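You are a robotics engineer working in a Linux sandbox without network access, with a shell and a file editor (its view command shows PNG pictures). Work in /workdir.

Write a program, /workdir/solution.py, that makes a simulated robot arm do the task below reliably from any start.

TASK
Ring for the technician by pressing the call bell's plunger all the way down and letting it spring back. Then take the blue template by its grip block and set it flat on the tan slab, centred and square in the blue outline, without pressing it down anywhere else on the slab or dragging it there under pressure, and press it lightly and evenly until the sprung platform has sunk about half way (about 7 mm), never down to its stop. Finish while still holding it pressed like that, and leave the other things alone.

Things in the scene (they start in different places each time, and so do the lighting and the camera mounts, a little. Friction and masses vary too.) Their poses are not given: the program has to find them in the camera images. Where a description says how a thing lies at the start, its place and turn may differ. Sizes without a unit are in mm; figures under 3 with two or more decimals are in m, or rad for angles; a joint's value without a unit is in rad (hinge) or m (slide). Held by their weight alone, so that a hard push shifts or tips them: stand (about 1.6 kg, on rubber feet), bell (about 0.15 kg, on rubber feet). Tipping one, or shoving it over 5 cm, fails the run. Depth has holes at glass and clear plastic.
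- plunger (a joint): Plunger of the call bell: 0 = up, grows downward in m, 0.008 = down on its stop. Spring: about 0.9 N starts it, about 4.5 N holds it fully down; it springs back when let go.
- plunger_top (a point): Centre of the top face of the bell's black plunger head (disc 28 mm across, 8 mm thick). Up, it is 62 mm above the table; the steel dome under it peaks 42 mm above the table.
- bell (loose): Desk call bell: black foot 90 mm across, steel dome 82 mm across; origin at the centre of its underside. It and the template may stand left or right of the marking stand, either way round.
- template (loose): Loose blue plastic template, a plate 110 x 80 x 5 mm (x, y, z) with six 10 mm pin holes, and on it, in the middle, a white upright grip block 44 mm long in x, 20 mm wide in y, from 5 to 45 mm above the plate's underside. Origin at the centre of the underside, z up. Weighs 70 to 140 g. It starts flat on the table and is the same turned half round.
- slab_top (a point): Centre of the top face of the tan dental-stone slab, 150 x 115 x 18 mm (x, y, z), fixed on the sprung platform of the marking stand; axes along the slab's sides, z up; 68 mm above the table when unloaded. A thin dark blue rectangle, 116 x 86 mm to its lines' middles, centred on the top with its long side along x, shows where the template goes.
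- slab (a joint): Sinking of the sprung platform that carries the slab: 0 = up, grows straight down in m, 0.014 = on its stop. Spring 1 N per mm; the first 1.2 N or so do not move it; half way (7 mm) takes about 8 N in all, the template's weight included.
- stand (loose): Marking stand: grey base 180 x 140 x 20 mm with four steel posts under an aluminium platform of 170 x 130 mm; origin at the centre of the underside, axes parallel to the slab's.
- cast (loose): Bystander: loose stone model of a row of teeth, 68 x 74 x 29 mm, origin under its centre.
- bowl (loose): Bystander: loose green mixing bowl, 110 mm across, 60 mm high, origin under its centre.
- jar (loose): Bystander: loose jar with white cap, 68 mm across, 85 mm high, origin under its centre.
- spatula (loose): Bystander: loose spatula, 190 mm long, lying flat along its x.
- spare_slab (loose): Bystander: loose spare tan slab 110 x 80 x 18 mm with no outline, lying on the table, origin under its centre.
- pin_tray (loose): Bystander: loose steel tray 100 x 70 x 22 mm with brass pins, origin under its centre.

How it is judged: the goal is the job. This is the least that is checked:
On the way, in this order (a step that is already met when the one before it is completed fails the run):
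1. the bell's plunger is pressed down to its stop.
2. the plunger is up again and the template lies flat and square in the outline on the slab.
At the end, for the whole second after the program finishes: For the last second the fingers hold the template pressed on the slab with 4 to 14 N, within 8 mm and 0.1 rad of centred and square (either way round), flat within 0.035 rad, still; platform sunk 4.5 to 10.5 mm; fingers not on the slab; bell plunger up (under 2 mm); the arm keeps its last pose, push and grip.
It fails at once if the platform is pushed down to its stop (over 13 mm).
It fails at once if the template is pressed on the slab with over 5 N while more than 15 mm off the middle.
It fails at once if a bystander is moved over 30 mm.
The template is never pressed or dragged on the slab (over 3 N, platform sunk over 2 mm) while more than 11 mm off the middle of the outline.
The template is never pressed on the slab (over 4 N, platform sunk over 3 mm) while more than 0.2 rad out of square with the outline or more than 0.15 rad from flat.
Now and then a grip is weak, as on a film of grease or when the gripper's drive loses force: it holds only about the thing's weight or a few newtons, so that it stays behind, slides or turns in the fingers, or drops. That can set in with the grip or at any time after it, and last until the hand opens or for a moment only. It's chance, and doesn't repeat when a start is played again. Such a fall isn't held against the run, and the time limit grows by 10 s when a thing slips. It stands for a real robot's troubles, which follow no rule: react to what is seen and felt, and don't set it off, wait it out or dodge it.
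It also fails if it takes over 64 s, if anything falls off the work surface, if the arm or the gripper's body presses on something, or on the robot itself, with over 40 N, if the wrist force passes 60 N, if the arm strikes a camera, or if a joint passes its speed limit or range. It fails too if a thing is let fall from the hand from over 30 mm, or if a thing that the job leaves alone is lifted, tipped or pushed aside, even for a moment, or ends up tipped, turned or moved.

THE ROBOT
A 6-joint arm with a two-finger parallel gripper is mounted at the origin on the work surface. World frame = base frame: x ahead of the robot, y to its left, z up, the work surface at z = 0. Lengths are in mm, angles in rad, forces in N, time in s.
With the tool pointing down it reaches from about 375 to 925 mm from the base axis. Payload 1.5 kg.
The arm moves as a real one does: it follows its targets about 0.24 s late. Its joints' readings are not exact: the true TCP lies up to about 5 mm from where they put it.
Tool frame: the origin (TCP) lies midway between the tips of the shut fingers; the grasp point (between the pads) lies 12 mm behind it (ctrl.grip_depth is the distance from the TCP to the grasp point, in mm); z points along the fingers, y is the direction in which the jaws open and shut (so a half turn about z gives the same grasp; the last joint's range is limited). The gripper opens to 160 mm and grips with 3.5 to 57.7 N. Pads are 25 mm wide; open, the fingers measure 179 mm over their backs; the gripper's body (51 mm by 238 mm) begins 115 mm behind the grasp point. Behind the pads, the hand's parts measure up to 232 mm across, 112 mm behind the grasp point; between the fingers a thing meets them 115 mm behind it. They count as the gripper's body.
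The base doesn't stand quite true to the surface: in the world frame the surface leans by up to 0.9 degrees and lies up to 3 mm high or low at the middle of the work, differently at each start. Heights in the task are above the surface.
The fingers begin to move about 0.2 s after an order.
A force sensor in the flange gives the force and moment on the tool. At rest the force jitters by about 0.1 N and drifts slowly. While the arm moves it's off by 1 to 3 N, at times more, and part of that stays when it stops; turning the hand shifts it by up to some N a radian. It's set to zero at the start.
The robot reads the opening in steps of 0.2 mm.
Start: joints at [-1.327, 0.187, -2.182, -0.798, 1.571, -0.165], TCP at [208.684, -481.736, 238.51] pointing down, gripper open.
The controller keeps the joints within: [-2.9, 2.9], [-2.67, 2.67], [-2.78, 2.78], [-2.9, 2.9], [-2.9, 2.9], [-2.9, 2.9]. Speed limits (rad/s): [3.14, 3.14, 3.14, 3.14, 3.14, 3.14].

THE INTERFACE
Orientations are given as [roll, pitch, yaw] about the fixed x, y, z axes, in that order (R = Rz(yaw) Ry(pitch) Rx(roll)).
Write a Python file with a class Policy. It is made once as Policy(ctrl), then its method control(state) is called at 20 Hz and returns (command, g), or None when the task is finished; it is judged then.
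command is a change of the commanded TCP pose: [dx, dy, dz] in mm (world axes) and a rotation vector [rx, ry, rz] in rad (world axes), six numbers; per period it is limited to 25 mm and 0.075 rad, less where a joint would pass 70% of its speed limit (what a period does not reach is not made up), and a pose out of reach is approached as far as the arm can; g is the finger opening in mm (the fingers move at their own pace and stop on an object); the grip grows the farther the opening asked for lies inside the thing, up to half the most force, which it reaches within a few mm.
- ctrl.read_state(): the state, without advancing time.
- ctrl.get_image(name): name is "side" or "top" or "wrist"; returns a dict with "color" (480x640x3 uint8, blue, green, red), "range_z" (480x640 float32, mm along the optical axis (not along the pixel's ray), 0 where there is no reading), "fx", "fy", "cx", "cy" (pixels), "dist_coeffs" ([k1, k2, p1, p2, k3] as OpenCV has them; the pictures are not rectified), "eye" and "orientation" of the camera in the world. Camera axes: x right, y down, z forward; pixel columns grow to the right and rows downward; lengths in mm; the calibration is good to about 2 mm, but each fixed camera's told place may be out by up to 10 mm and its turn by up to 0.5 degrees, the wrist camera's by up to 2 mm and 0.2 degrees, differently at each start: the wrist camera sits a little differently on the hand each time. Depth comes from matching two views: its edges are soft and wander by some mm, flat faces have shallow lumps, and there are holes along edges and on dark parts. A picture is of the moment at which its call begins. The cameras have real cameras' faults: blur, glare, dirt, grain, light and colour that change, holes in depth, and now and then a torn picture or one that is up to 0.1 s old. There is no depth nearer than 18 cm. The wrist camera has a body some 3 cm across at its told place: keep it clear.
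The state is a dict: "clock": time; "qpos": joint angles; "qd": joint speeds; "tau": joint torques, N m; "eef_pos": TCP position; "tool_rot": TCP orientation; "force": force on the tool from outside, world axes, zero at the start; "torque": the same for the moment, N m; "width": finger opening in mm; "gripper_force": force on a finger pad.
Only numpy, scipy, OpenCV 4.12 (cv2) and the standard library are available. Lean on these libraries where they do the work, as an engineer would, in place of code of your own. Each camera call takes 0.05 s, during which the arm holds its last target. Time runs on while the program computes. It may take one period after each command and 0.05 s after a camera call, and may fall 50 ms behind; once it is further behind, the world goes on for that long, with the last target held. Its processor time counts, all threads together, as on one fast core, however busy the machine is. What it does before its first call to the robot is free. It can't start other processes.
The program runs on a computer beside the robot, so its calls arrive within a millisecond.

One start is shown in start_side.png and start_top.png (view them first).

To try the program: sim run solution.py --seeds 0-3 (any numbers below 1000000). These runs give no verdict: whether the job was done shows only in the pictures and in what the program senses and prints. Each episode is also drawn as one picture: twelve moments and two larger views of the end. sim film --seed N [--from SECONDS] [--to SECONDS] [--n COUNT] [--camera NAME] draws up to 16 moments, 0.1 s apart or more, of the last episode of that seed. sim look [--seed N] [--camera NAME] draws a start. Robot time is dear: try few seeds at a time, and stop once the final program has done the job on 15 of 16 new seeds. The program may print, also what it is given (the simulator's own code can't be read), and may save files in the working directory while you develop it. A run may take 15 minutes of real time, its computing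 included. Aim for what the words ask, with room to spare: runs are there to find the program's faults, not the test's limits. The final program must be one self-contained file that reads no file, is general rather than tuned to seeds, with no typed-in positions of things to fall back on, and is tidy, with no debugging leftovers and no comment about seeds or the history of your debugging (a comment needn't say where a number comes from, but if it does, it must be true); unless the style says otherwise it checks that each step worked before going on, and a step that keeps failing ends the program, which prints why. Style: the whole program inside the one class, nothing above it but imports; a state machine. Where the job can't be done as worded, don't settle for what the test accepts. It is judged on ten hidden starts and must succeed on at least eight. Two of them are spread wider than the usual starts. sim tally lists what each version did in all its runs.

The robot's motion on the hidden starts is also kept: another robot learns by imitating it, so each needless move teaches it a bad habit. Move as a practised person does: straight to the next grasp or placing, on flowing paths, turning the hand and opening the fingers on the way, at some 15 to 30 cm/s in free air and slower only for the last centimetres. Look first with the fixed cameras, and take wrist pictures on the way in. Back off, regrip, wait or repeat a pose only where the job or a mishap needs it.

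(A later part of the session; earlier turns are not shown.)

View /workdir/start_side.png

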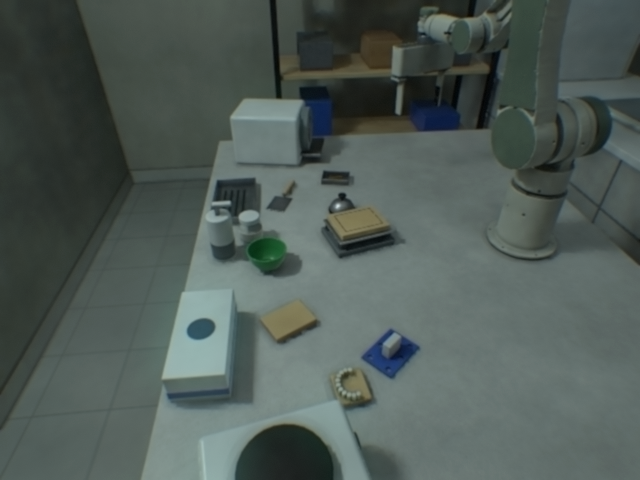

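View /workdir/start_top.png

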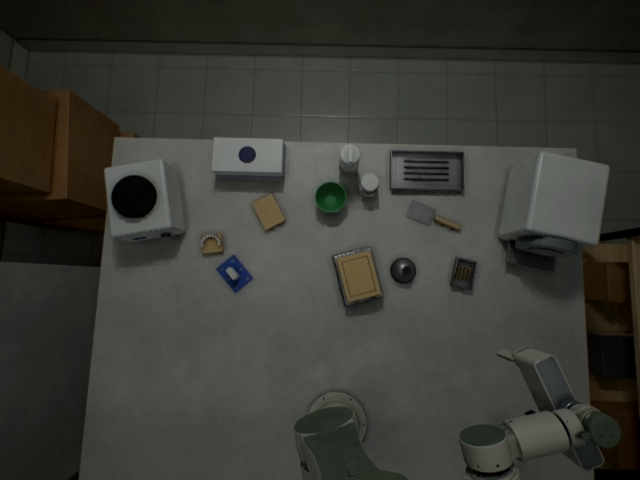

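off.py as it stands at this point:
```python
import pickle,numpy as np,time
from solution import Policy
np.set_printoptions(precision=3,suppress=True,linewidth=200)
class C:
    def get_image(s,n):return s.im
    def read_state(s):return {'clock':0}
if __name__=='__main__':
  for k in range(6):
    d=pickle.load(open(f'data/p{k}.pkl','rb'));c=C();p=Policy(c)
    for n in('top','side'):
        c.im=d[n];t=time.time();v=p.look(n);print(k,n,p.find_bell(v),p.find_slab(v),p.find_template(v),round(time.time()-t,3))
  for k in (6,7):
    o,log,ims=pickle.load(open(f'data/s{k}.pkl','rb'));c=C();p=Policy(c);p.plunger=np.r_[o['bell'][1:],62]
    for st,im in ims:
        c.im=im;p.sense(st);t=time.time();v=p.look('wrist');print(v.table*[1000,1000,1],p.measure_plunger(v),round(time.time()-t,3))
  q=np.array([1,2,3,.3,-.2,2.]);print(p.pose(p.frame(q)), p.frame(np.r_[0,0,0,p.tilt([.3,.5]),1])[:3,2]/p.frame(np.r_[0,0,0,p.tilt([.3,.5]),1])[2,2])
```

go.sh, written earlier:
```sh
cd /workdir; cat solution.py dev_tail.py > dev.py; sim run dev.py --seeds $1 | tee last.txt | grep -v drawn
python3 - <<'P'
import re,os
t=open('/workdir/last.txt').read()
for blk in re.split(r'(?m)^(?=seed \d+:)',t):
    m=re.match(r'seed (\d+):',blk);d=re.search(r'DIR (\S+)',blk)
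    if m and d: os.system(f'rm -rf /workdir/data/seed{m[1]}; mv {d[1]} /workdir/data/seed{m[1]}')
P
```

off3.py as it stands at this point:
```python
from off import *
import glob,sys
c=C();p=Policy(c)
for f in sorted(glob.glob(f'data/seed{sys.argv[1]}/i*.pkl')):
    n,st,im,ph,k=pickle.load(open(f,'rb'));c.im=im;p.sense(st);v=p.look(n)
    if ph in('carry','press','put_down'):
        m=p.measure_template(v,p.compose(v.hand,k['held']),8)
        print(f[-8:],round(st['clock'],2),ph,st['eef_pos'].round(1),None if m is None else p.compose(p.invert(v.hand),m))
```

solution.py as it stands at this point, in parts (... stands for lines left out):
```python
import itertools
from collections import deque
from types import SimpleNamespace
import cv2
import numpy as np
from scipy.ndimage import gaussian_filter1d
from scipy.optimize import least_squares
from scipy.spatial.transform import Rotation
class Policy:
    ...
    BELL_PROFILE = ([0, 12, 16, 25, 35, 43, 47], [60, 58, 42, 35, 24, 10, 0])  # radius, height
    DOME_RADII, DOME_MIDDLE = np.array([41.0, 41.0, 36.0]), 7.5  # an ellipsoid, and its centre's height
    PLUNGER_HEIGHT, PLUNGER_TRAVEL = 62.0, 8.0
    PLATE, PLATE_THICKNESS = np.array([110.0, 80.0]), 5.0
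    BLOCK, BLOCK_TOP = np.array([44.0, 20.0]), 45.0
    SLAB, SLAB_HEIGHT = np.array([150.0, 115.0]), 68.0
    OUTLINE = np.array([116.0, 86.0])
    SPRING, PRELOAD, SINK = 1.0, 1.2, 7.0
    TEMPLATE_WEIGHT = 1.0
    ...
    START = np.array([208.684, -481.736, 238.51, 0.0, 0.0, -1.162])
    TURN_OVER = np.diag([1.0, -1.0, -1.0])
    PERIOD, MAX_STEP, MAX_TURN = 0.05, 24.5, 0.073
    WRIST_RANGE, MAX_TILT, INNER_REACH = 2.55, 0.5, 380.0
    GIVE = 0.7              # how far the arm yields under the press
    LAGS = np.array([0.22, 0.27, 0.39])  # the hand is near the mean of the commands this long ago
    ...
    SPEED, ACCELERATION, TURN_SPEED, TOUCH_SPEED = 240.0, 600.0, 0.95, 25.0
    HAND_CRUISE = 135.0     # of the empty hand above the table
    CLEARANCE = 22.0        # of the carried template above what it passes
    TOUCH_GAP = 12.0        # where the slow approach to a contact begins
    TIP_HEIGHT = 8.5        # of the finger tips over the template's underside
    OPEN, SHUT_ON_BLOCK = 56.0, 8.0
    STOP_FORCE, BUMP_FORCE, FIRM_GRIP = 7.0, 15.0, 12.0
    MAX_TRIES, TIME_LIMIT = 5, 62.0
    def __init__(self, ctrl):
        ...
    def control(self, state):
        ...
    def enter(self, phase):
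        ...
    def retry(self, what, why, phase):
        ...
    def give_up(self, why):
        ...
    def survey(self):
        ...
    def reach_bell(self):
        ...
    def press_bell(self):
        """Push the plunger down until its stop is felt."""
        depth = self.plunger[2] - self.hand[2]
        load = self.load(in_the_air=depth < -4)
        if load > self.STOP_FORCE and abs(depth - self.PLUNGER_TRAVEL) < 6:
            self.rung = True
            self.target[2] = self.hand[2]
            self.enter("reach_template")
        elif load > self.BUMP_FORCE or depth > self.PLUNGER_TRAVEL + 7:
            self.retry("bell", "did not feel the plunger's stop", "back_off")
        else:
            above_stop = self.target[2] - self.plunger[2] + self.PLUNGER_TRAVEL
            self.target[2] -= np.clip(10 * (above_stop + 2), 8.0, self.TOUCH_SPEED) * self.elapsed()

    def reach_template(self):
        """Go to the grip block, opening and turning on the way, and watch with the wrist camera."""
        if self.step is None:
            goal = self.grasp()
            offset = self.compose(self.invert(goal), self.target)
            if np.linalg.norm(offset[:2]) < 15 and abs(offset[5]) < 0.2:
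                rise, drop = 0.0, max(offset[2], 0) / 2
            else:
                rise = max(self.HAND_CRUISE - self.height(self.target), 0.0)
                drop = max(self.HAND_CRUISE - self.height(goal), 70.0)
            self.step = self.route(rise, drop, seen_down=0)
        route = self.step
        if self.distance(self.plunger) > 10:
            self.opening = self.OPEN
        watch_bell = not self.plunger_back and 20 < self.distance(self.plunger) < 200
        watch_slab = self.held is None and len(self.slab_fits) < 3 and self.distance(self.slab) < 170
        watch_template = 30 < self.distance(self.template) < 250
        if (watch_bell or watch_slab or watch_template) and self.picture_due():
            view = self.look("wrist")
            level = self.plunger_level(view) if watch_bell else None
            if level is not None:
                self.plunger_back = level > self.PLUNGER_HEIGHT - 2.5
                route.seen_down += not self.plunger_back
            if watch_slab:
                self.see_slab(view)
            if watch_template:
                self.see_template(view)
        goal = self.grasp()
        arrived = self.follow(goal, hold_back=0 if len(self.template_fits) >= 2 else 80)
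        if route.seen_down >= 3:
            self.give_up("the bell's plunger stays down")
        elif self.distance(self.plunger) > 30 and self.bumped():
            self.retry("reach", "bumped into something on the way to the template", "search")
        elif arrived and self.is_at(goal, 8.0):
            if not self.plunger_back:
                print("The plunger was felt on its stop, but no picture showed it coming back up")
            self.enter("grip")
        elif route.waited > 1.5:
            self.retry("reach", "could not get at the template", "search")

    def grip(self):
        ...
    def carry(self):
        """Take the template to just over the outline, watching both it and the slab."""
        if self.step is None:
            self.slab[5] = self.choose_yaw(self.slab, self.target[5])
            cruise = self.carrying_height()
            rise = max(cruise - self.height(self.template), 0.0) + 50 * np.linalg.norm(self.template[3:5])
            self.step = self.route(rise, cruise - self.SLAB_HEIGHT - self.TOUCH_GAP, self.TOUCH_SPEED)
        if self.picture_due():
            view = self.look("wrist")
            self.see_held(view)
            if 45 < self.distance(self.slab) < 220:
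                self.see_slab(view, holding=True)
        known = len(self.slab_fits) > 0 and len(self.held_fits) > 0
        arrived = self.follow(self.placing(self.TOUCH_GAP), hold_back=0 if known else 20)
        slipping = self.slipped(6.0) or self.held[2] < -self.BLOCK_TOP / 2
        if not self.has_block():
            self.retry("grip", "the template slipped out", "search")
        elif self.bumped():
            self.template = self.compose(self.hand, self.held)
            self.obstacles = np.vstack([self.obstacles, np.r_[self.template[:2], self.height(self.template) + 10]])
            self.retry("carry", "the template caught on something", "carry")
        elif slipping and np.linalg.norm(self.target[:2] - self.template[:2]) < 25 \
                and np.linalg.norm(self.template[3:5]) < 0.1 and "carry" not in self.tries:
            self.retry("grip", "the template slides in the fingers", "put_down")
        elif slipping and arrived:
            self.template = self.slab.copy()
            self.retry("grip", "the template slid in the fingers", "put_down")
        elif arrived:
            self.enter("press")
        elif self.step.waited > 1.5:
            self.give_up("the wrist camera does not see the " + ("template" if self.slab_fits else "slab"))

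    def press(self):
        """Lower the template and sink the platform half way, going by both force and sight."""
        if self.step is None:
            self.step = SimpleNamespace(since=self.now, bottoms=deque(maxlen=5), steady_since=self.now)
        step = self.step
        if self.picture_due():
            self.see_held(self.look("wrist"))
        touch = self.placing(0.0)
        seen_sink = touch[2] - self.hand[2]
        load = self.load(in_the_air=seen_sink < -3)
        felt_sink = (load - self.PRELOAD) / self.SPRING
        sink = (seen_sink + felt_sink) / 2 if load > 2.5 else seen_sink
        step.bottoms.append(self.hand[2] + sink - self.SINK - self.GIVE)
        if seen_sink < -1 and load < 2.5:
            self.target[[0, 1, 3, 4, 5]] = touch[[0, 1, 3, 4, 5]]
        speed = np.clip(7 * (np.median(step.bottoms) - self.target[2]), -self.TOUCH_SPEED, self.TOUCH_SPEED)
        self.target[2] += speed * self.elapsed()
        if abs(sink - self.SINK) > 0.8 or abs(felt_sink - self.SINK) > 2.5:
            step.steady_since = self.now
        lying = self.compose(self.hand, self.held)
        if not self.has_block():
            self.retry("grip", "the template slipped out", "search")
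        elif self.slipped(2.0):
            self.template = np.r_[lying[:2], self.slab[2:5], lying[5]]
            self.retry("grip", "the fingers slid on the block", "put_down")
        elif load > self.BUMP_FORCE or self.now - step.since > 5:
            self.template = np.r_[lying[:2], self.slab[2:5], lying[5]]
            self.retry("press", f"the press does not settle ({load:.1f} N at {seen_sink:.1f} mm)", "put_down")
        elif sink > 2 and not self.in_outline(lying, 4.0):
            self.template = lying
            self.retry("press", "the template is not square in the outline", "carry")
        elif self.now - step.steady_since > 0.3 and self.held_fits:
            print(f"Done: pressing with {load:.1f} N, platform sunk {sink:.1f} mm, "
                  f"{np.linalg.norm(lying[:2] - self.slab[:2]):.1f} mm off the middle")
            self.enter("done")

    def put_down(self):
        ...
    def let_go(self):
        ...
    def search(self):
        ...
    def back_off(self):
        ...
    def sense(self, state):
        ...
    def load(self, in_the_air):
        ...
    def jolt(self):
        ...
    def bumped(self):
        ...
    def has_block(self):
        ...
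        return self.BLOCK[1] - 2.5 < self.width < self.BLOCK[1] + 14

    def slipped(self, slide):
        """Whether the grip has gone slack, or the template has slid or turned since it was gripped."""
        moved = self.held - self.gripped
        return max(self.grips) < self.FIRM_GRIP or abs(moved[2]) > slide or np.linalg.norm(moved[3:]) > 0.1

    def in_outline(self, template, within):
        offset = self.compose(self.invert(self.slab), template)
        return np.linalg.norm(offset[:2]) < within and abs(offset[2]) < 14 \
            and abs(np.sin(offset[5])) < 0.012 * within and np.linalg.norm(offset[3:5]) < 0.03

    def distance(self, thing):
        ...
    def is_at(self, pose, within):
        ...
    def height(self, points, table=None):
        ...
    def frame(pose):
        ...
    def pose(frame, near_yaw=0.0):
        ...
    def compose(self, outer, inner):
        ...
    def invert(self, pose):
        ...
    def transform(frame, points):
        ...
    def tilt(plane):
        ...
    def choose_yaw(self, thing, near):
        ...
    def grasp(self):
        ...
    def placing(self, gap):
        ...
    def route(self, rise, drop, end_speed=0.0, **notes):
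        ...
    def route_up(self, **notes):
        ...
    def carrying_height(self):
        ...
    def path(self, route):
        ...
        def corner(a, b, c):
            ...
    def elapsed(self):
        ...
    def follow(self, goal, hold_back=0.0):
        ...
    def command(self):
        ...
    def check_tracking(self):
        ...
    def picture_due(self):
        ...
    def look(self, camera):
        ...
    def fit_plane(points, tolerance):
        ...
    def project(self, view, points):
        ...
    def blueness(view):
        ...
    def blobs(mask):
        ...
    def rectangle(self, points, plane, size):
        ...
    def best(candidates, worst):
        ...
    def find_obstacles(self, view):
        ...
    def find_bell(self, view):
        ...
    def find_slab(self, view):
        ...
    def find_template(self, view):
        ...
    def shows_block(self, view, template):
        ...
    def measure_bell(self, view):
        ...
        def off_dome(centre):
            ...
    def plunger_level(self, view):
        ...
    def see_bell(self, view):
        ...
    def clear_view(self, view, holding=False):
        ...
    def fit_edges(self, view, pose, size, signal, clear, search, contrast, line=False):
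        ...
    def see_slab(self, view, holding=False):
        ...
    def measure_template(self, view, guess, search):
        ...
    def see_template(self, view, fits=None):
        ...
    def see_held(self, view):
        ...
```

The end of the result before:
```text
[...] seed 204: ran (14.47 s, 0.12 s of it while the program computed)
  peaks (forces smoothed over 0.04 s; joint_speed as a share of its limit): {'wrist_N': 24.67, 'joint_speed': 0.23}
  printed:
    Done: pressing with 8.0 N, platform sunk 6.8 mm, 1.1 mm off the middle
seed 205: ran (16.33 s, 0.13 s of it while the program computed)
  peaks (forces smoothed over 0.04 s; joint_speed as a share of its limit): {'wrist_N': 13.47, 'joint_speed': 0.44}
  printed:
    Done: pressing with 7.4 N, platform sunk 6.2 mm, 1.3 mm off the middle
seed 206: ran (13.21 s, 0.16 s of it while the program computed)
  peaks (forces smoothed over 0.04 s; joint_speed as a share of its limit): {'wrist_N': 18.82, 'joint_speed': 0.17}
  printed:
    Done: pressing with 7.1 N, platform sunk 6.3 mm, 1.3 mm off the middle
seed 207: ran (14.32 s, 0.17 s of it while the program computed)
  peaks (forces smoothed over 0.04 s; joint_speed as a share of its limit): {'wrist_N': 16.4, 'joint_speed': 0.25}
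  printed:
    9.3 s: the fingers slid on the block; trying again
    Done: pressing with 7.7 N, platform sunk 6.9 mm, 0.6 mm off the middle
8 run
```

```bash
cd /workdir; sim film --seed 203 --from 11.2 --to 12.7 --n 16 --camera wrist; sim film --seed 207 --from 8.3 --to 9.8 --n 16 --camera wrist; ls -t pics | head -12
```

```text
picture: /workdir/pics/part_0_203.png
picture: /workdir/pics/part_1_207.png
part_1_207.png
part_0_203.png
film_33_207.png
film_33_206.png
film_33_205.png
film_33_204.png
film_33_203.png
film_33_202.png
film_33_201.png
film_33_200.png
a.png
film_25_103.png
```

View /workdir/pics/part_0_203.png

View /workdir/pics/part_1_207.png

```bash
cd /workdir; for s in 100 101 102 103 2 3 4; do python3 - $s <<'E'
import pickle,sys,numpy as np
np.set_printoptions(precision=3,suppress=True,linewidth=200)
log,f=pickle.load(open(f'data/seed{sys.argv[1]}/log.pkl','rb'));h=np.array(f['held_fits']);print(sys.argv[1],abs(h-h[0]).max(0),min(l[0]['gripper_force'] for l in log if l[1] in('carry','press')), [ (p,round(max(l[0]['force'][2] for l in log if l[1]==p),1)) for p in ('reach_template','grip','carry')])
E
done
```

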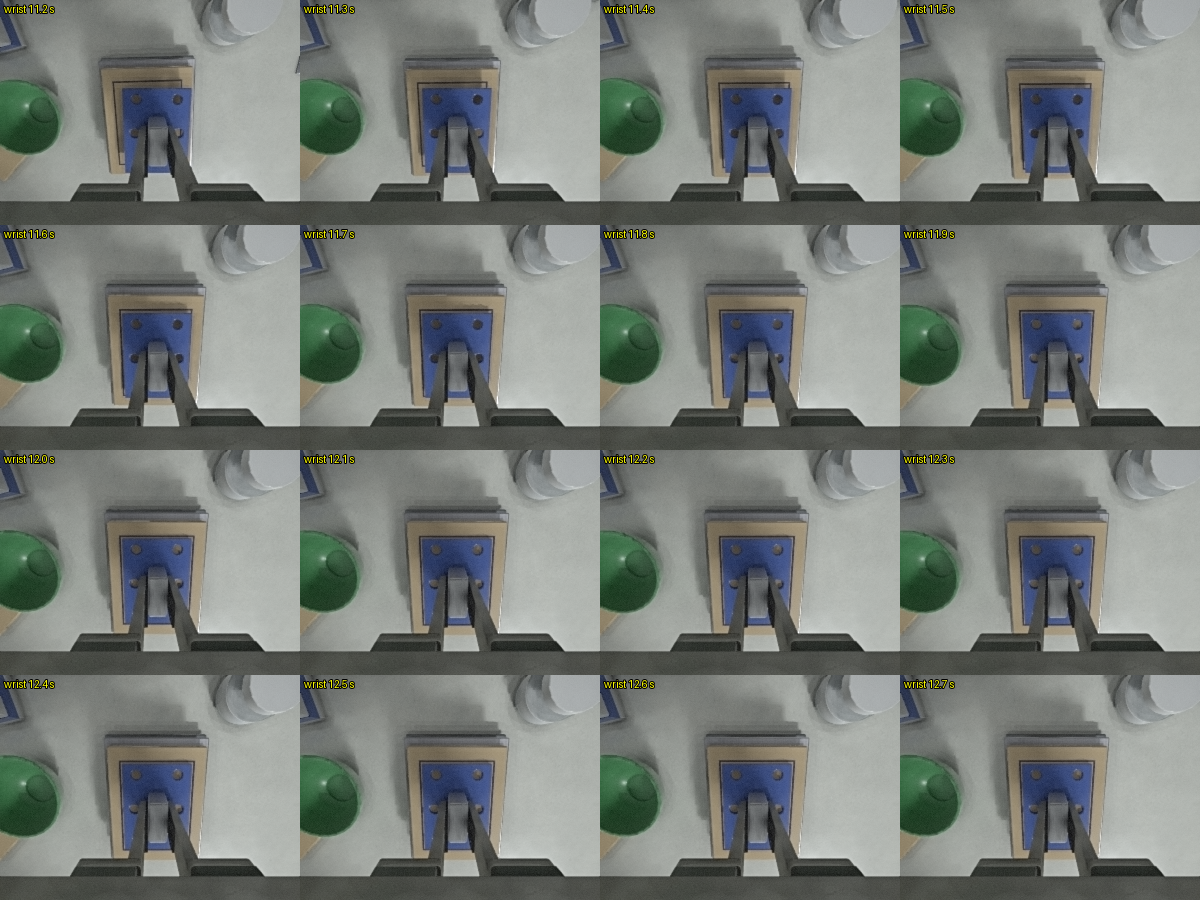

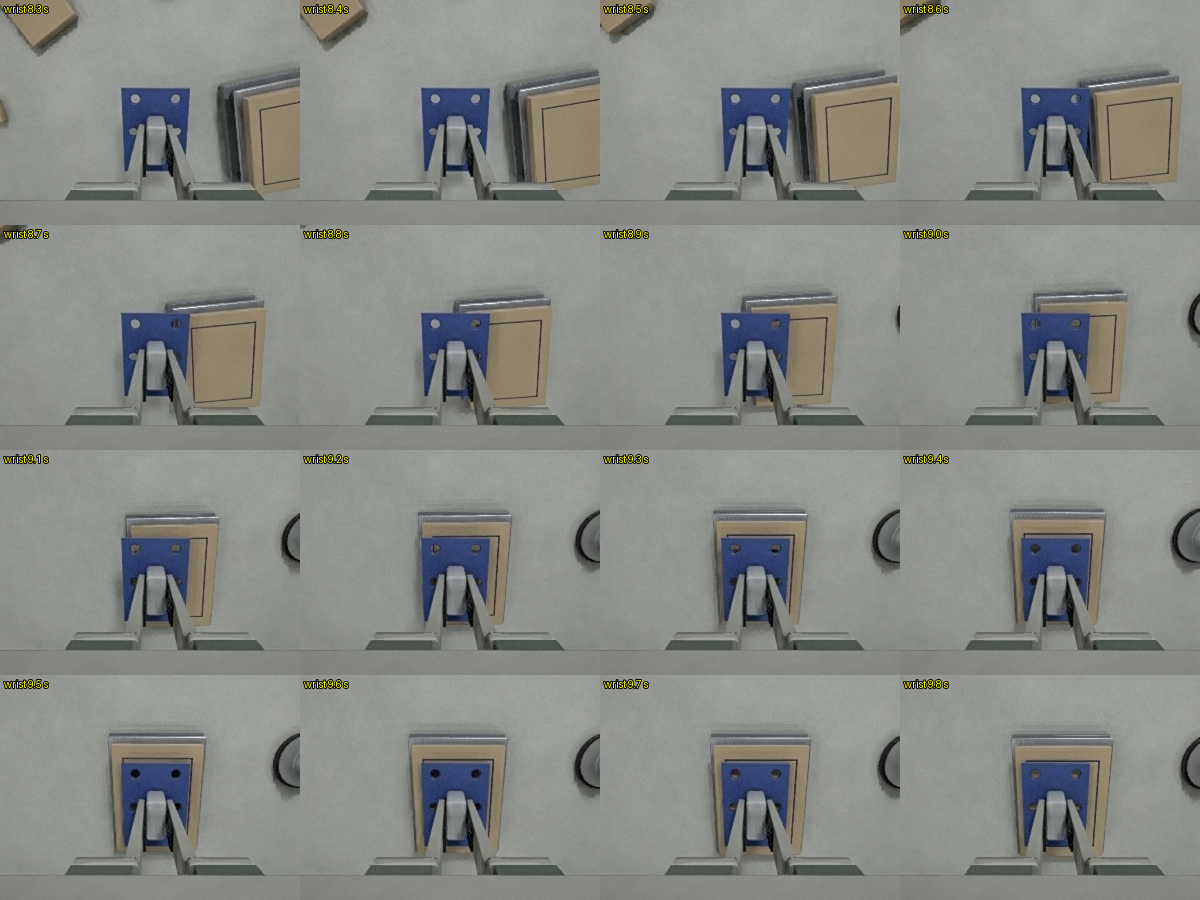

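```text
100 [0.868 0.494 0.257 0.006 0.008 0.004] 28.8455593585968 [('reach_template', np.float64(10.6)), ('grip', np.float64(2.2)), ('carry', np.float64(4.8))]
101 [1.02  0.694 0.108 0.002 0.004 0.004] 28.847294747829437 [('reach_template', np.float64(13.1)), ('grip', np.float64(1.7)), ('carry', np.float64(3.9))]
102 [0.788 0.679 0.091 0.002 0.005 0.007] 28.84119987487793 [('reach_template', np.float64(16.5)), ('grip', np.float64(0.7)), ('carry', np.float64(3.1))]
103 [1.037 0.595 0.109 0.002 0.004 0.007] 28.84114444255829 [('reach_template', np.float64(17.3)), ('grip', np.float64(0.9)), ('carry', np.float64(4.0))]
2 [0.813 0.928 0.114 0.003 0.005 0.007] 28.843517303466797 [('reach_template', np.float64(15.0)), ('grip', np.float64(1.0)), ('carry', np.float64(3.1))]
3 [0.83  0.831 0.122 0.003 0.004 0.006] 28.84896844625473 [('reach_template', np.float64(12.3)), ('grip', np.float64(1.0)), ('carry', np.float64(2.9))]
4 [1.435 0.715 0.085 0.004 0.003 0.005] 28.840314745903015 [('reach_template', np.float64(15.9)), ('grip', np.float64(0.2)), ('carry', np.float64(2.4))]
```

```bash
cd /workdir; bash go.sh 203; bash go.sh 207; sed -i "s/c.im=im;p.sense(st)/c.im=im;c.read_state=lambda:st;p.sense(st)/" off3.py; python3 off3.py 203 | cut -c1-130; python3 off3.py 207 | cut -c1-130
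```

```text
seed 203: ran (14.08 s, 0.13 s of it while the program computed)
  peaks (forces smoothed over 0.04 s; joint_speed as a share of its limit): {'wrist_N': 18.24, 'joint_speed': 0.22}
  printed:
    DIR /workdir/data/r255714749_18569
    Done: pressing with 8.1 N, platform sunk 6.5 mm, 1.4 mm off the middle
    survey@0.00 reach_bell@0.23 press_bell@4.48 reach_template@5.53 grip@8.73 carry@9.23 press@11.13 done@12.78 maxcpu 0.036
1 run
seed 207: ran (11.94 s, 0.14 s of it while the program computed)
  peaks (forces smoothed over 0.04 s; joint_speed as a share of its limit): {'wrist_N': 16.59, 'joint_speed': 0.25}
  printed:
    DIR /workdir/data/r299901636_21619
    Done: pressing with 7.4 N, platform sunk 6.8 mm, 0.6 mm off the middle
    survey@0.00 reach_bell@0.24 press_bell@2.39 reach_template@3.64 grip@6.89 carry@7.39 press@9.24 done@10.64 maxcpu 0.028
1 run
i021.pkl 9.23 carry [ 563.6 -145.1   12.8] [-0.362 -0.419 -9.724 -0.001  0.     0.003]
i022.pkl 9.38 carry [ 563.7 -145.2   12.8] [-0.342 -0.568 -9.696 -0.003  0.001  0.002]
i023.pkl 9.53 carry [ 562.5 -144.8   15.8] [-0.45  -0.416 -9.757 -0.001 -0.001 -0.001]
i024.pkl 9.68 carry [ 563.1 -145.    32.5] [-0.24  -0.416 -9.731 -0.002 -0.001 -0.001]
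i025.pkl 9.83 carry [ 565.9 -141.2   58.3] [-0.418 -0.409 -9.677 -0.001  0.001  0.003]
i026.pkl 9.98 carry [ 574.1 -128.4   81.4] [-0.27  -0.513 -9.709 -0.001 -0.001  0.004]
i027.pkl 10.13 carry [ 586.8 -107.8   96.6] [-0.229 -0.479 -9.703 -0.001  0.001  0.001]
i028.pkl 10.28 carry [601.3 -83.5 103.7] [-0.235 -0.486 -9.681 -0.001  0.001  0.001]
i029.pkl 10.43 carry [617.2 -58.1 107. ] [-0.28  -0.423 -9.715 -0.001  0.     0.001]
i030.pkl 10.58 carry [632.7 -32.3 107. ] [-0.357 -0.46  -9.666 -0.001  0.001  0.006]
i031.pkl 10.73 carry [647.9  -7.3 106.3] [-0.241 -0.502 -9.752 -0.    -0.     0.002]
i032.pkl 10.88 carry [661.   14.4 104.9] [-0.343 -0.521 -9.738 -0.001  0.001  0.003]
i033.pkl 11.03 carry [670.8  30.9 102.6] [-0.32  -0.493 -9.748 -0.001  0.001  0.002]
i034.pkl 11.18 press [678.2  42.5  99.5] [-0.38  -0.513 -9.728 -0.     0.     0.001]
i035.pkl 11.33 press [681.4  48.1  94.3] [-0.26  -0.437 -9.79  -0.002 -0.     0.   ]
i036.pkl 11.48 press [682.8  49.7  89.9] [-0.316 -0.368 -9.722 -0.001  0.001 -0.002]
i037.pkl 11.63 press [683.7  50.2  86.5] [-0.565 -0.578 -9.782 -0.001 -0.001 -0.002]
i038.pkl 11.78 press [683.9  50.5  82.8] [-0.803 -0.879 -9.693 -0.     0.002 -0.001]
i039.pkl 11.93 press [684.7  50.7  79.8] [-0.305 -0.413 -9.749  0.001  0.001 -0.001]
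i040.pkl 12.08 press [685.1  50.7  76.8] [ 0.156 -0.402 -9.735 -0.     0.003 -0.001]
i041.pkl 12.23 press [685.3  50.7  75.3] [ 0.251 -0.419 -9.747 -0.     0.002  0.   ]
i042.pkl 12.38 press [685.5  50.8  74.8] [ 0.277 -0.379 -9.698 -0.001  0.005 -0.   ]
i043.pkl 12.53 press [685.5  50.8  74.8] [ 0.388 -0.429 -9.691 -0.001  0.005  0.002]
i044.pkl 12.68 press [685.5  50.8  74.7] [ 0.393 -0.434 -9.748 -0.001  0.004  0.002]
i026.pkl 7.39 carry [499.4 191.4  15.4] [-0.527  0.991 -9.674  0.002  0.002 -0.   ]
i027.pkl 7.54 carry [499.5 191.5  15.4] [-0.525  0.995 -9.671  0.002  0.004 -0.   ]
i028.pkl 7.69 carry [498.2 191.6  18.6] [-0.516  0.998 -9.727  0.003  0.002 -0.001]
i029.pkl 7.84 carry [498.7 191.8  35.2] [-0.539  0.985 -9.69   0.001  0.003 -0.   ]
i030.pkl 7.99 carry [497.7 186.3  62.6] [-0.533  0.984 -9.696  0.001  0.002 -0.   ]
i031.pkl 8.14 carry [493.7 166.8  88.6] [-0.533  0.979 -9.688  0.001  0.002 -0.001]
i032.pkl 8.29 carry [485.9 137.1 103.3] [-0.522  0.98  -9.763  0.001  0.    -0.001]
i033.pkl 8.44 carry [476.1 103.7 108.4] [-0.529  0.976 -9.677  0.003  0.002 -0.   ]
i034.pkl 8.59 carry [466.7  69.3 110. ] [-0.711  0.785 -9.729  0.001  0.001 -0.001]
i035.pkl 8.74 carry [457.6  35.8 110.5] [-0.282  1.224 -9.741  0.002 -0.    -0.001]
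i036.pkl 8.89 carry [449.    6.7 110.1] [-0.289  1.225 -9.722  0.001  0.001 -0.001]
i037.pkl 9.04 carry [442.6 -16.7 109.3] [-0.249  1.243 -9.691  0.002  0.002 -0.002]
i038.pkl 9.19 carry [437.8 -33.8 106.9] [-0.266  1.452 -9.686  0.003  0.002 -0.001]
i039.pkl 9.34 press [435.  -43.2 102.2] [-0.263  1.226 -9.721  0.001  0.002 -0.002]
i040.pkl 9.49 press [433.4 -46.1  96.7] [-0.511  0.99  -9.689  0.002  0.002 -0.001]
i041.pkl 9.64 press [433.  -47.1  92.5] [-0.519  0.992 -9.717  0.     0.002 -0.001]
i042.pkl 9.79 press [432.9 -47.5  88.7] [-0.698  1.322 -9.714  0.     0.002 -0.002]
i043.pkl 9.94 press [432.9 -47.7  84.9] [-0.662  1.523 -9.753  0.002  0.    -0.005]
i044.pkl 10.09 press [433.2 -48.   81.7] [-0.711  1.376 -9.638  0.001  0.006 -0.008]
i045.pkl 10.24 press [433.2 -48.   79.5] [-0.613  1.371 -9.707  0.003  0.003 -0.007]
i046.pkl 10.39 press [433.2 -48.   78.6] [-0.596  1.402 -9.645  0.001  0.005 -0.007]
i047.pkl 10.54 press [433.3 -48.   78.2] [-0.614  1.398 -9.699  0.002  0.004 -0.008]
```

```bash
cd /workdir; python3 - <<'E'
s=open('solution.py').read()
def between(a,b,new):
    global s
    i=s.index(a);j=s.index(b,i) if b else len(s);s=s[:i]+new+s[j:]
def rep(a,b):
    global s
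    assert s.count(a)==1,(a,s.count(a));s=s.replace(a,b)
between("        elif self.slipped(2.0):","        elif sink > 2 and",'''        elif self.slipped(2.0):
            self.template = resting
            self.retry("grip", f"the grip gives way ({self.grip_report()})", "put_down")
        elif load > self.BUMP_FORCE or self.now - step.since > 5:
            self.template = resting
            self.retry("press", f"the press does not settle ({load:.1f} N at {seen_sink:.1f} mm)", "put_down")
''')
rep('''        lying = self.compose(self.hand, self.held)
''','''        lying, resting = self.compose(self.hand, self.held), self.compose(self.target, self.held)
        resting[2:5] = self.slab[2:5]
''')
rep('"the template slides in the fingers"','f"the grip gives way at the lift ({self.grip_report()})"')
rep('"the template slid in the fingers"','f"the grip gave way on the carry ({self.grip_report()})"')
rep('''    def in_outline(''','''    def grip_report(self):
        return f"{self.grips[-1]:.0f} N on a pad, template moved {abs(self.held[2] - self.gripped[2]):.1f} mm"

    def in_outline(''')
rep("np.clip(10 * (above_stop + 2), 8.0,","np.clip(10 * (above_stop + 1), 7.0,")
rep("20 < self.distance(self.plunger) < 200","30 < self.distance(self.plunger) < 200")
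open('solution.py','w').write(s)
E
awk 'length>120' solution.py; sim run solution.py --seeds 300-307 | grep -v drawn | grep -v printed:
```

```text
seed 300: ran (12.47 s, 0.17 s of it while the program computed)
  peaks (forces smoothed over 0.04 s; joint_speed as a share of its limit): {'wrist_N': 17.83, 'joint_speed': 0.17}
    Done: pressing with 7.0 N, platform sunk 6.5 mm, 0.8 mm off the middle
seed 301: ran (14.96 s, 0.16 s of it while the program computed)
  peaks (forces smoothed over 0.04 s; joint_speed as a share of its limit): {'wrist_N': 17.1, 'joint_speed': 0.44}
    7.6 s: the grip gives way at the lift (4 N on a pad, template moved 0.0 mm); trying again
    Done: pressing with 7.8 N, platform sunk 6.6 mm, 1.2 mm off the middle
seed 302: ran (14.84 s, 0.19 s of it while the program computed)
  peaks (forces smoothed over 0.04 s; joint_speed as a share of its limit): {'wrist_N': 15.77, 'joint_speed': 0.26}
    Done: pressing with 8.0 N, platform sunk 6.8 mm, 0.8 mm off the middle
seed 303: ran (12.66 s, 0.16 s of it while the program computed)
  peaks (forces smoothed over 0.04 s; joint_speed as a share of its limit): {'wrist_N': 12.19, 'joint_speed': 0.23}
    Done: pressing with 7.4 N, platform sunk 6.6 mm, 0.8 mm off the middle
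seed 304: ran (15.14 s, 0.14 s of it while the program computed)
  peaks (forces smoothed over 0.04 s; joint_speed as a share of its limit): {'wrist_N': 14.28, 'joint_speed': 0.41}
    Done: pressing with 8.0 N, platform sunk 6.8 mm, 1.2 mm off the middle
seed 305: ran (13.32 s, 0.17 s of it while the program computed)
  peaks (forces smoothed over 0.04 s; joint_speed as a share of its limit): {'wrist_N': 12.26, 'joint_speed': 0.18}
    Done: pressing with 7.5 N, platform sunk 6.8 mm, 0.7 mm off the middle
seed 306: ran (12.49 s, 0.14 s of it while the program computed)
  peaks (forces smoothed over 0.04 s; joint_speed as a share of its limit): {'wrist_N': 12.92, 'joint_speed': 0.4}
    Done: pressing with 7.2 N, platform sunk 6.3 mm, 1.4 mm off the middle
seed 307: ran (13.08 s, 0.13 s of it while the program computed)
  peaks (forces smoothed over 0.04 s; joint_speed as a share of its limit): {'wrist_N': 18.53, 'joint_speed': 0.38}
    Done: pressing with 7.8 N, platform sunk 6.7 mm, 1.2 mm off the middle
8 run
```

```bash
cd /workdir; sim run solution.py --seeds 308-315 | grep -v drawn | grep -v printed:; python3 - <<'E'
import cv2,glob,numpy as np
ims=[cv2.imread(glob.glob(f'pics/film_*_{s}.png')[0]) for s in range(300,316)]
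w=[cv2.resize(i[775:1065,160:460],(400,387)) for i in ims]
cv2.imwrite('pics/a.png',np.vstack([np.hstack(w[4*r:4*r+4]) for r in range(4)]))
# start versus end, side camera
d=[np.vstack([i[:225,:300],i[450:675,900:]]) for i in ims]
d=[cv2.resize(np.vstack([x[50:215,70:230],x[275:440,70:230]]),None,fx=1.5,fy=1.5,interpolation=cv2.INTER_CUBIC) for x in d]
cv2.imwrite('pics/b.png',np.vstack([np.hstack(d[8*r:8*r+8]) for r in range(2)]))
E
sim tally | tail -20
```

View /workdir/pics/a.png

View /workdir/pics/b.png

```text
seed 308: ran (13.85 s, 0.15 s of it while the program computed)
  peaks (forces smoothed over 0.04 s; joint_speed as a share of its limit): {'wrist_N': 14.81, 'joint_speed': 0.24}
    Done: pressing with 7.8 N, platform sunk 6.7 mm, 1.4 mm off the middle
seed 309: ran (14.91 s, 0.16 s of it while the program computed)
  peaks (forces smoothed over 0.04 s; joint_speed as a share of its limit): {'wrist_N': 13.09, 'joint_speed': 0.2}
    Done: pressing with 7.9 N, platform sunk 6.6 mm, 1.4 mm off the middle
seed 310: ran (14.92 s, 0.17 s of it while the program computed)
  peaks (forces smoothed over 0.04 s; joint_speed as a share of its limit): {'wrist_N': 10.05, 'joint_speed': 0.46}
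    Done: pressing with 8.0 N, platform sunk 6.6 mm, 1.5 mm off the middle
seed 311: ran (14.97 s, 0.17 s of it while the program computed)
  peaks (forces smoothed over 0.04 s; joint_speed as a share of its limit): {'wrist_N': 18.93, 'joint_speed': 0.41}
    Done: pressing with 7.9 N, platform sunk 6.9 mm, 0.8 mm off the middle
seed 312: ran (13.83 s, 0.13 s of it while the program computed)
  peaks (forces smoothed over 0.04 s; joint_speed as a share of its limit): {'wrist_N': 10.93, 'joint_speed': 0.2}
    Done: pressing with 7.2 N, platform sunk 6.3 mm, 1.2 mm off the middle
seed 313: ran (18.08 s, 0.13 s of it while the program computed)
  peaks (forces smoothed over 0.04 s; joint_speed as a share of its limit): {'wrist_N': 14.72, 'joint_speed': 0.21}
    7.8 s: the grip gives way at the lift (2 N on a pad, template moved 3.7 mm); trying again
    12.3 s: the grip gives way (29 N on a pad, template moved 4.1 mm); trying again
    Stopped: the wrist camera does not see the template
seed 314: ran (13.73 s, 0.13 s of it while the program computed)
  peaks (forces smoothed over 0.04 s; joint_speed as a share of its limit): {'wrist_N': 13.86, 'joint_speed': 0.23}
    Done: pressing with 7.8 N, platform sunk 6.4 mm, 1.6 mm off the middle
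seed 315: ran (14.87 s, 0.17 s of it while the program computed)
  peaks (forces smoothed over 0.04 s; joint_speed as a share of its limit): {'wrist_N': 18.49, 'joint_speed': 0.26}
    Done: pressing with 7.6 N, platform sunk 6.6 mm, 0.8 mm off the middle
8 run
version 1, probe.py: 6 runs, on seeds 0-5; peak wrist force 0 N, highest fall 0 mm, largest shift of a thing to be left alone 0 mm
version 2, probe2.py: 2 runs, on seeds 0-1; peak wrist force 1 N, highest fall 0 mm, largest shift of a thing to be left alone 0 mm
version 3, dev.py: 2 runs, on seeds 0-1; peak wrist force 11 N, highest fall 0 mm, largest shift of a thing to be left alone 0 mm
version 4, dev.py: 4 runs, on seeds 2-5; peak wrist force 20 N, highest fall 0 mm, largest shift of a thing to be left alone 0 mm
version 5, fault.py: 1 runs, on seeds 5; peak wrist force 19 N, highest fall 49 mm, largest shift of a thing to be left alone 0 mm
version 6, fault.py: 2 runs, on seeds 6-7; peak wrist force 16 N, highest fall 40 mm, largest shift of a thing to be left alone 0 mm
version 7, fault.py: 2 runs, on seeds 6-7; peak wrist force 13 N, highest fall 16 mm, largest shift of a thing to be left alone 0 mm
version 8, fault.py: 2 runs, on seeds 8-9; peak wrist force 10 N, highest fall 17 mm, largest shift of a thing to be left alone 0 mm
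version 9, dev.py: 4 runs, on seeds 100-103; peak wrist force 18 N, highest fall 0 mm, largest shift of a thing to be left alone 0 mm
version 10, solution.py: 8 runs, on seeds 200-207; peak wrist force 25 N, highest fall 0 mm, largest shift of a thing to be left alone 0 mm
version 11, dev.py: 2 runs, on seeds 203,207; peak wrist force 18 N, highest fall 0 mm, largest shift of a thing to be left alone 0 mm
version 12, solution.py as it stands: 16 runs, on seeds 300-315; peak wrist force 19 N, highest fall 0 mm, largest shift of a thing to be left alone 0 mm
```

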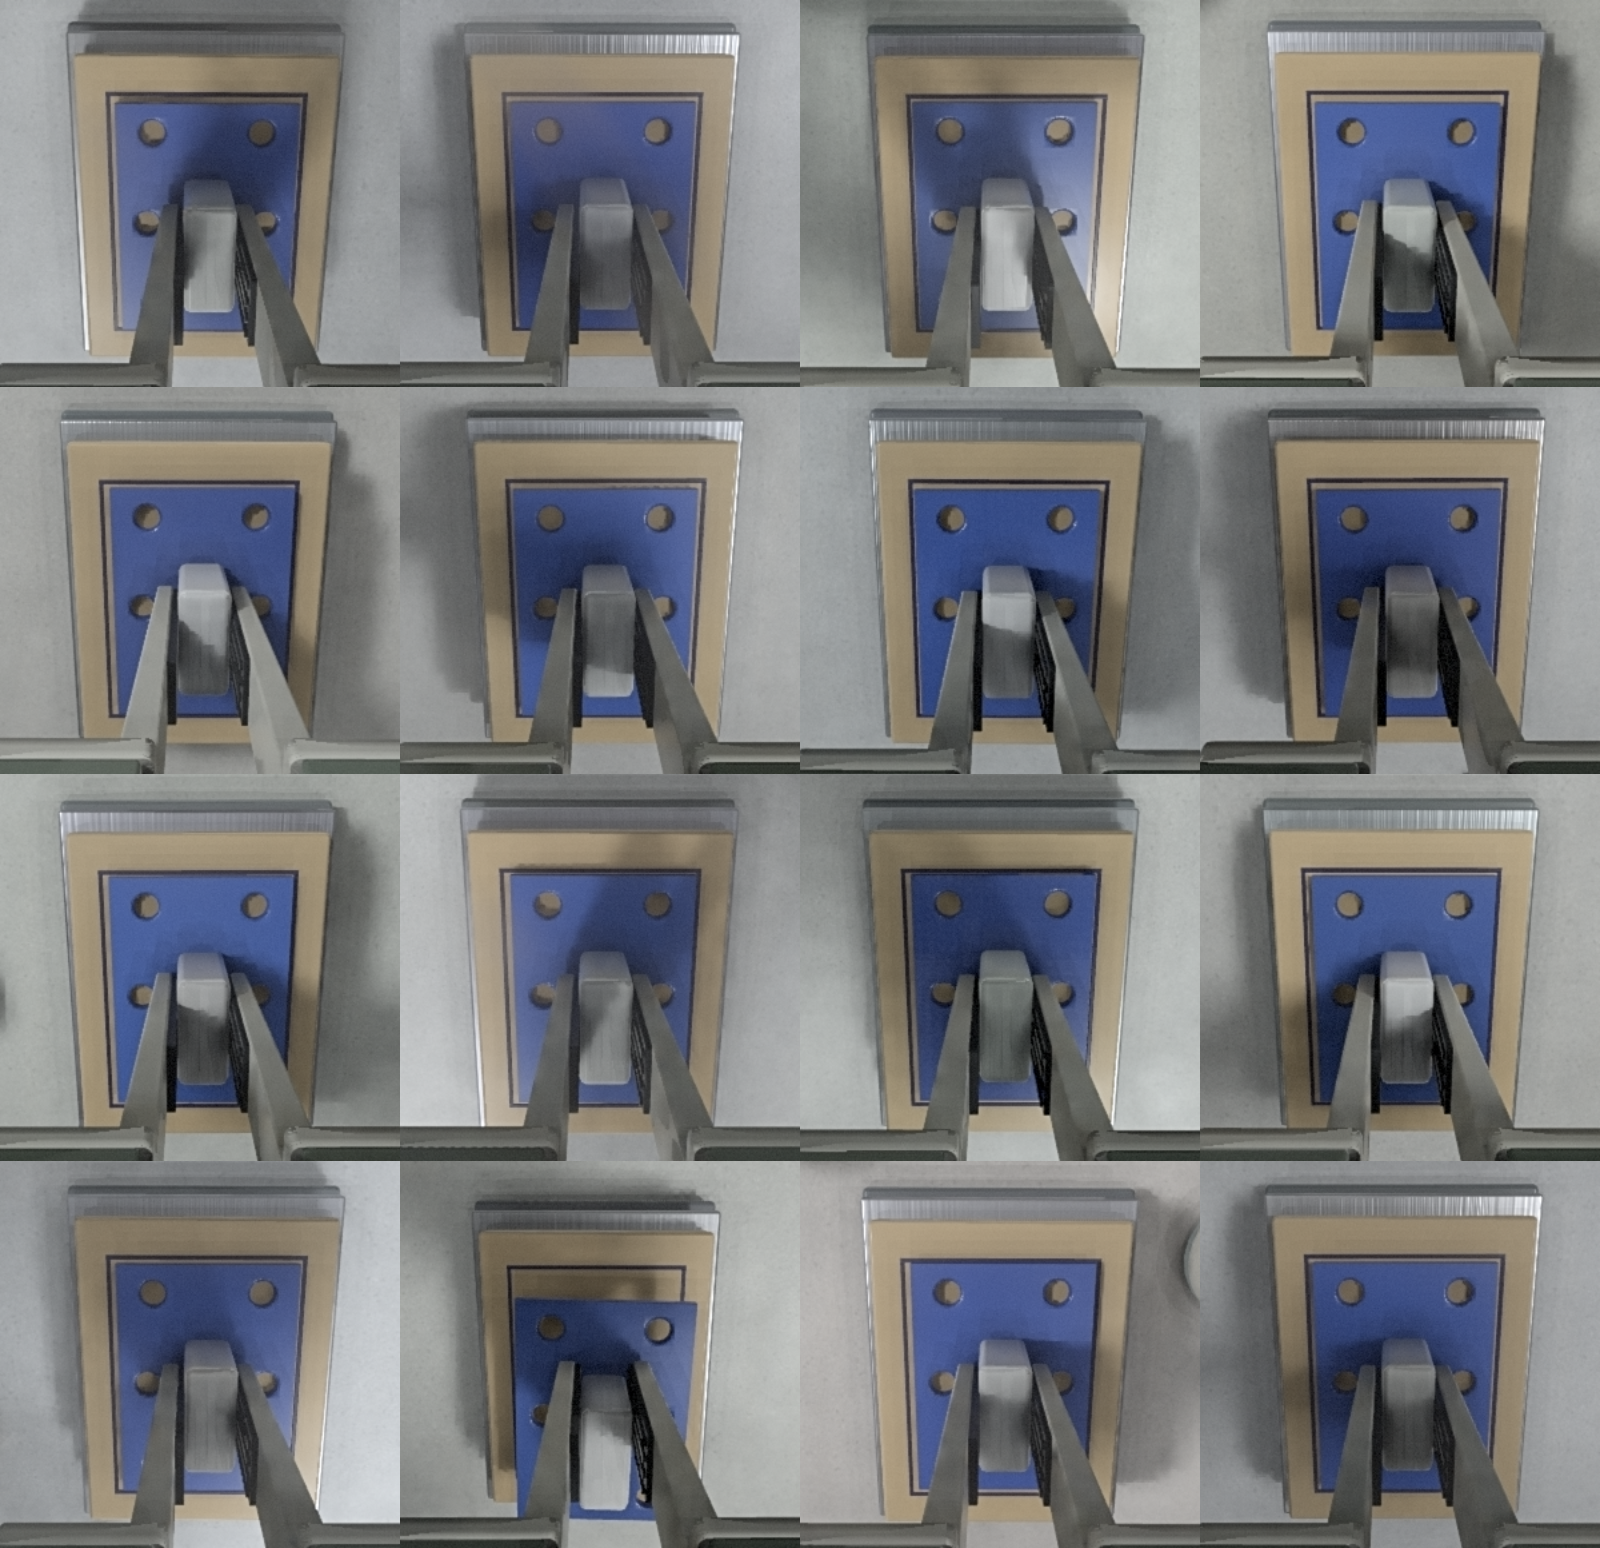

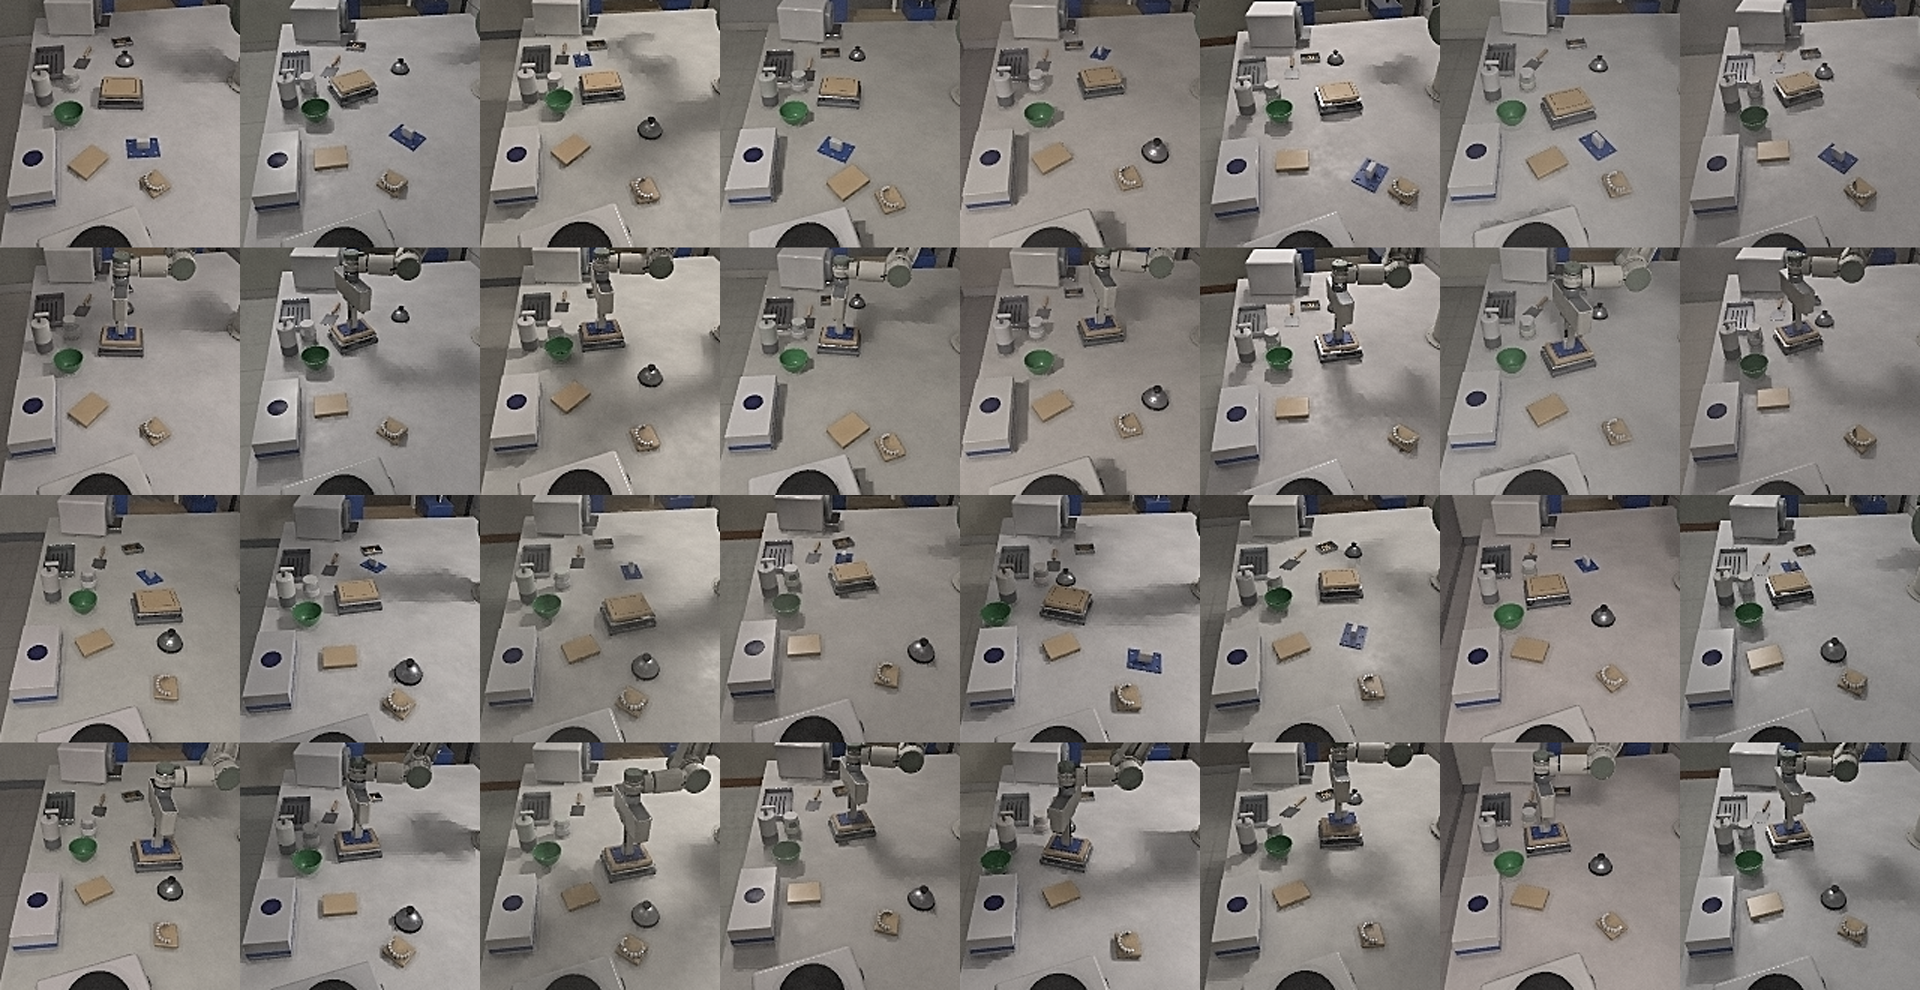

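```bash
cd /workdir; sim film --seed 313 --from 12.0 --to 15.0 --n 16 --camera wrist; cat > off9.py <<'E'
from off import *
import glob
for s in (0,1,2,3,4,5,7,8,9,100,101,102,103,203,207):
  c=C();p=Policy(c);o={8:[],28:[]};lg=[]
  for f in sorted(glob.glob(f'data/seed{s}/i*.pkl')):
    n,st,im,ph,k=pickle.load(open(f,'rb'));c.im=im;c.read_state=lambda:st;p.sense(st);v=p.look(n)
    if ph in('press','let_go'):
      g=p.compose(v.hand,k['held']) if ph=='press' else k['template']
      for r in o:
        m=p.measure_template(v,g,r);d=np.full(6,np.nan) if m is None else p.compose(p.invert(g),m)
        o[r].append(d)
        if ph=='let_go':lg.append(d[:2].round(1).tolist())
  print(s,*[(r,np.nanmax(abs(np.array(o[r])),0)[:3].round(1).tolist(),int(np.isnan(np.array(o[r])[:,0]).sum())) for r in o],lg)
E
python3 off9.py
```

View /workdir/pics/part_2_313.png

```text
picture: /workdir/pics/part_2_313.png
0 (8, [0.1, 0.2, 0.0], 0) (28, [0.1, 0.2, 0.0], 0) []
1 (8, [0.3, 0.3, 0.0], 0) (28, [0.3, 0.3, 0.1], 0) []
2 (8, [0.6, 0.6, 0.1], 0) (28, [0.6, 0.6, 0.1], 0) []
3 (8, [0.8, 0.5, 0.1], 0) (28, [0.8, 0.5, 0.1], 0) []
4 (8, [1.2, 0.5, 0.1], 0) (28, [1.2, 0.5, 0.1], 0) []
5 (8, [0.3, 0.5, 0.2], 0) (28, [0.4, 0.5, 0.2], 0) []
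7 (8, [0.8, 1.1, 0.1], 0) (28, [0.8, 1.1, 0.1], 0) []
8 (8, [1.0, 0.3, 0.3], 0) (28, [1.0, 0.3, 0.3], 0) [[-1.0, -0.3], [-1.0, -0.3], [-0.0, -0.1], [0.0, -0.0]]
9 (8, [1.1, 0.6, 1.2], 1) (28, [1.1, 1.2, 1.2], 0) [[-0.0, 0.6], [-0.1, 0.7], [nan, nan], [-1.0, 1.2]]
100 (8, [0.8, 0.6, 0.1], 0) (28, [0.7, 0.6, 0.1], 0) []
101 (8, [0.8, 0.4, 0.1], 0) (28, [0.8, 0.4, 0.1], 0) []
102 (8, [0.5, 0.8, 0.1], 0) (28, [0.5, 0.8, 0.1], 0) []
103 (8, [0.8, 0.5, 0.1], 0) (28, [0.8, 0.6, 0.1], 0) []
203 (8, [0.6, 0.4, 0.2], 0) (28, [0.6, 0.4, 0.1], 0) []
207 (8, [0.3, 0.5, 0.1], 0) (28, [0.3, 0.5, 0.1], 0) []
```

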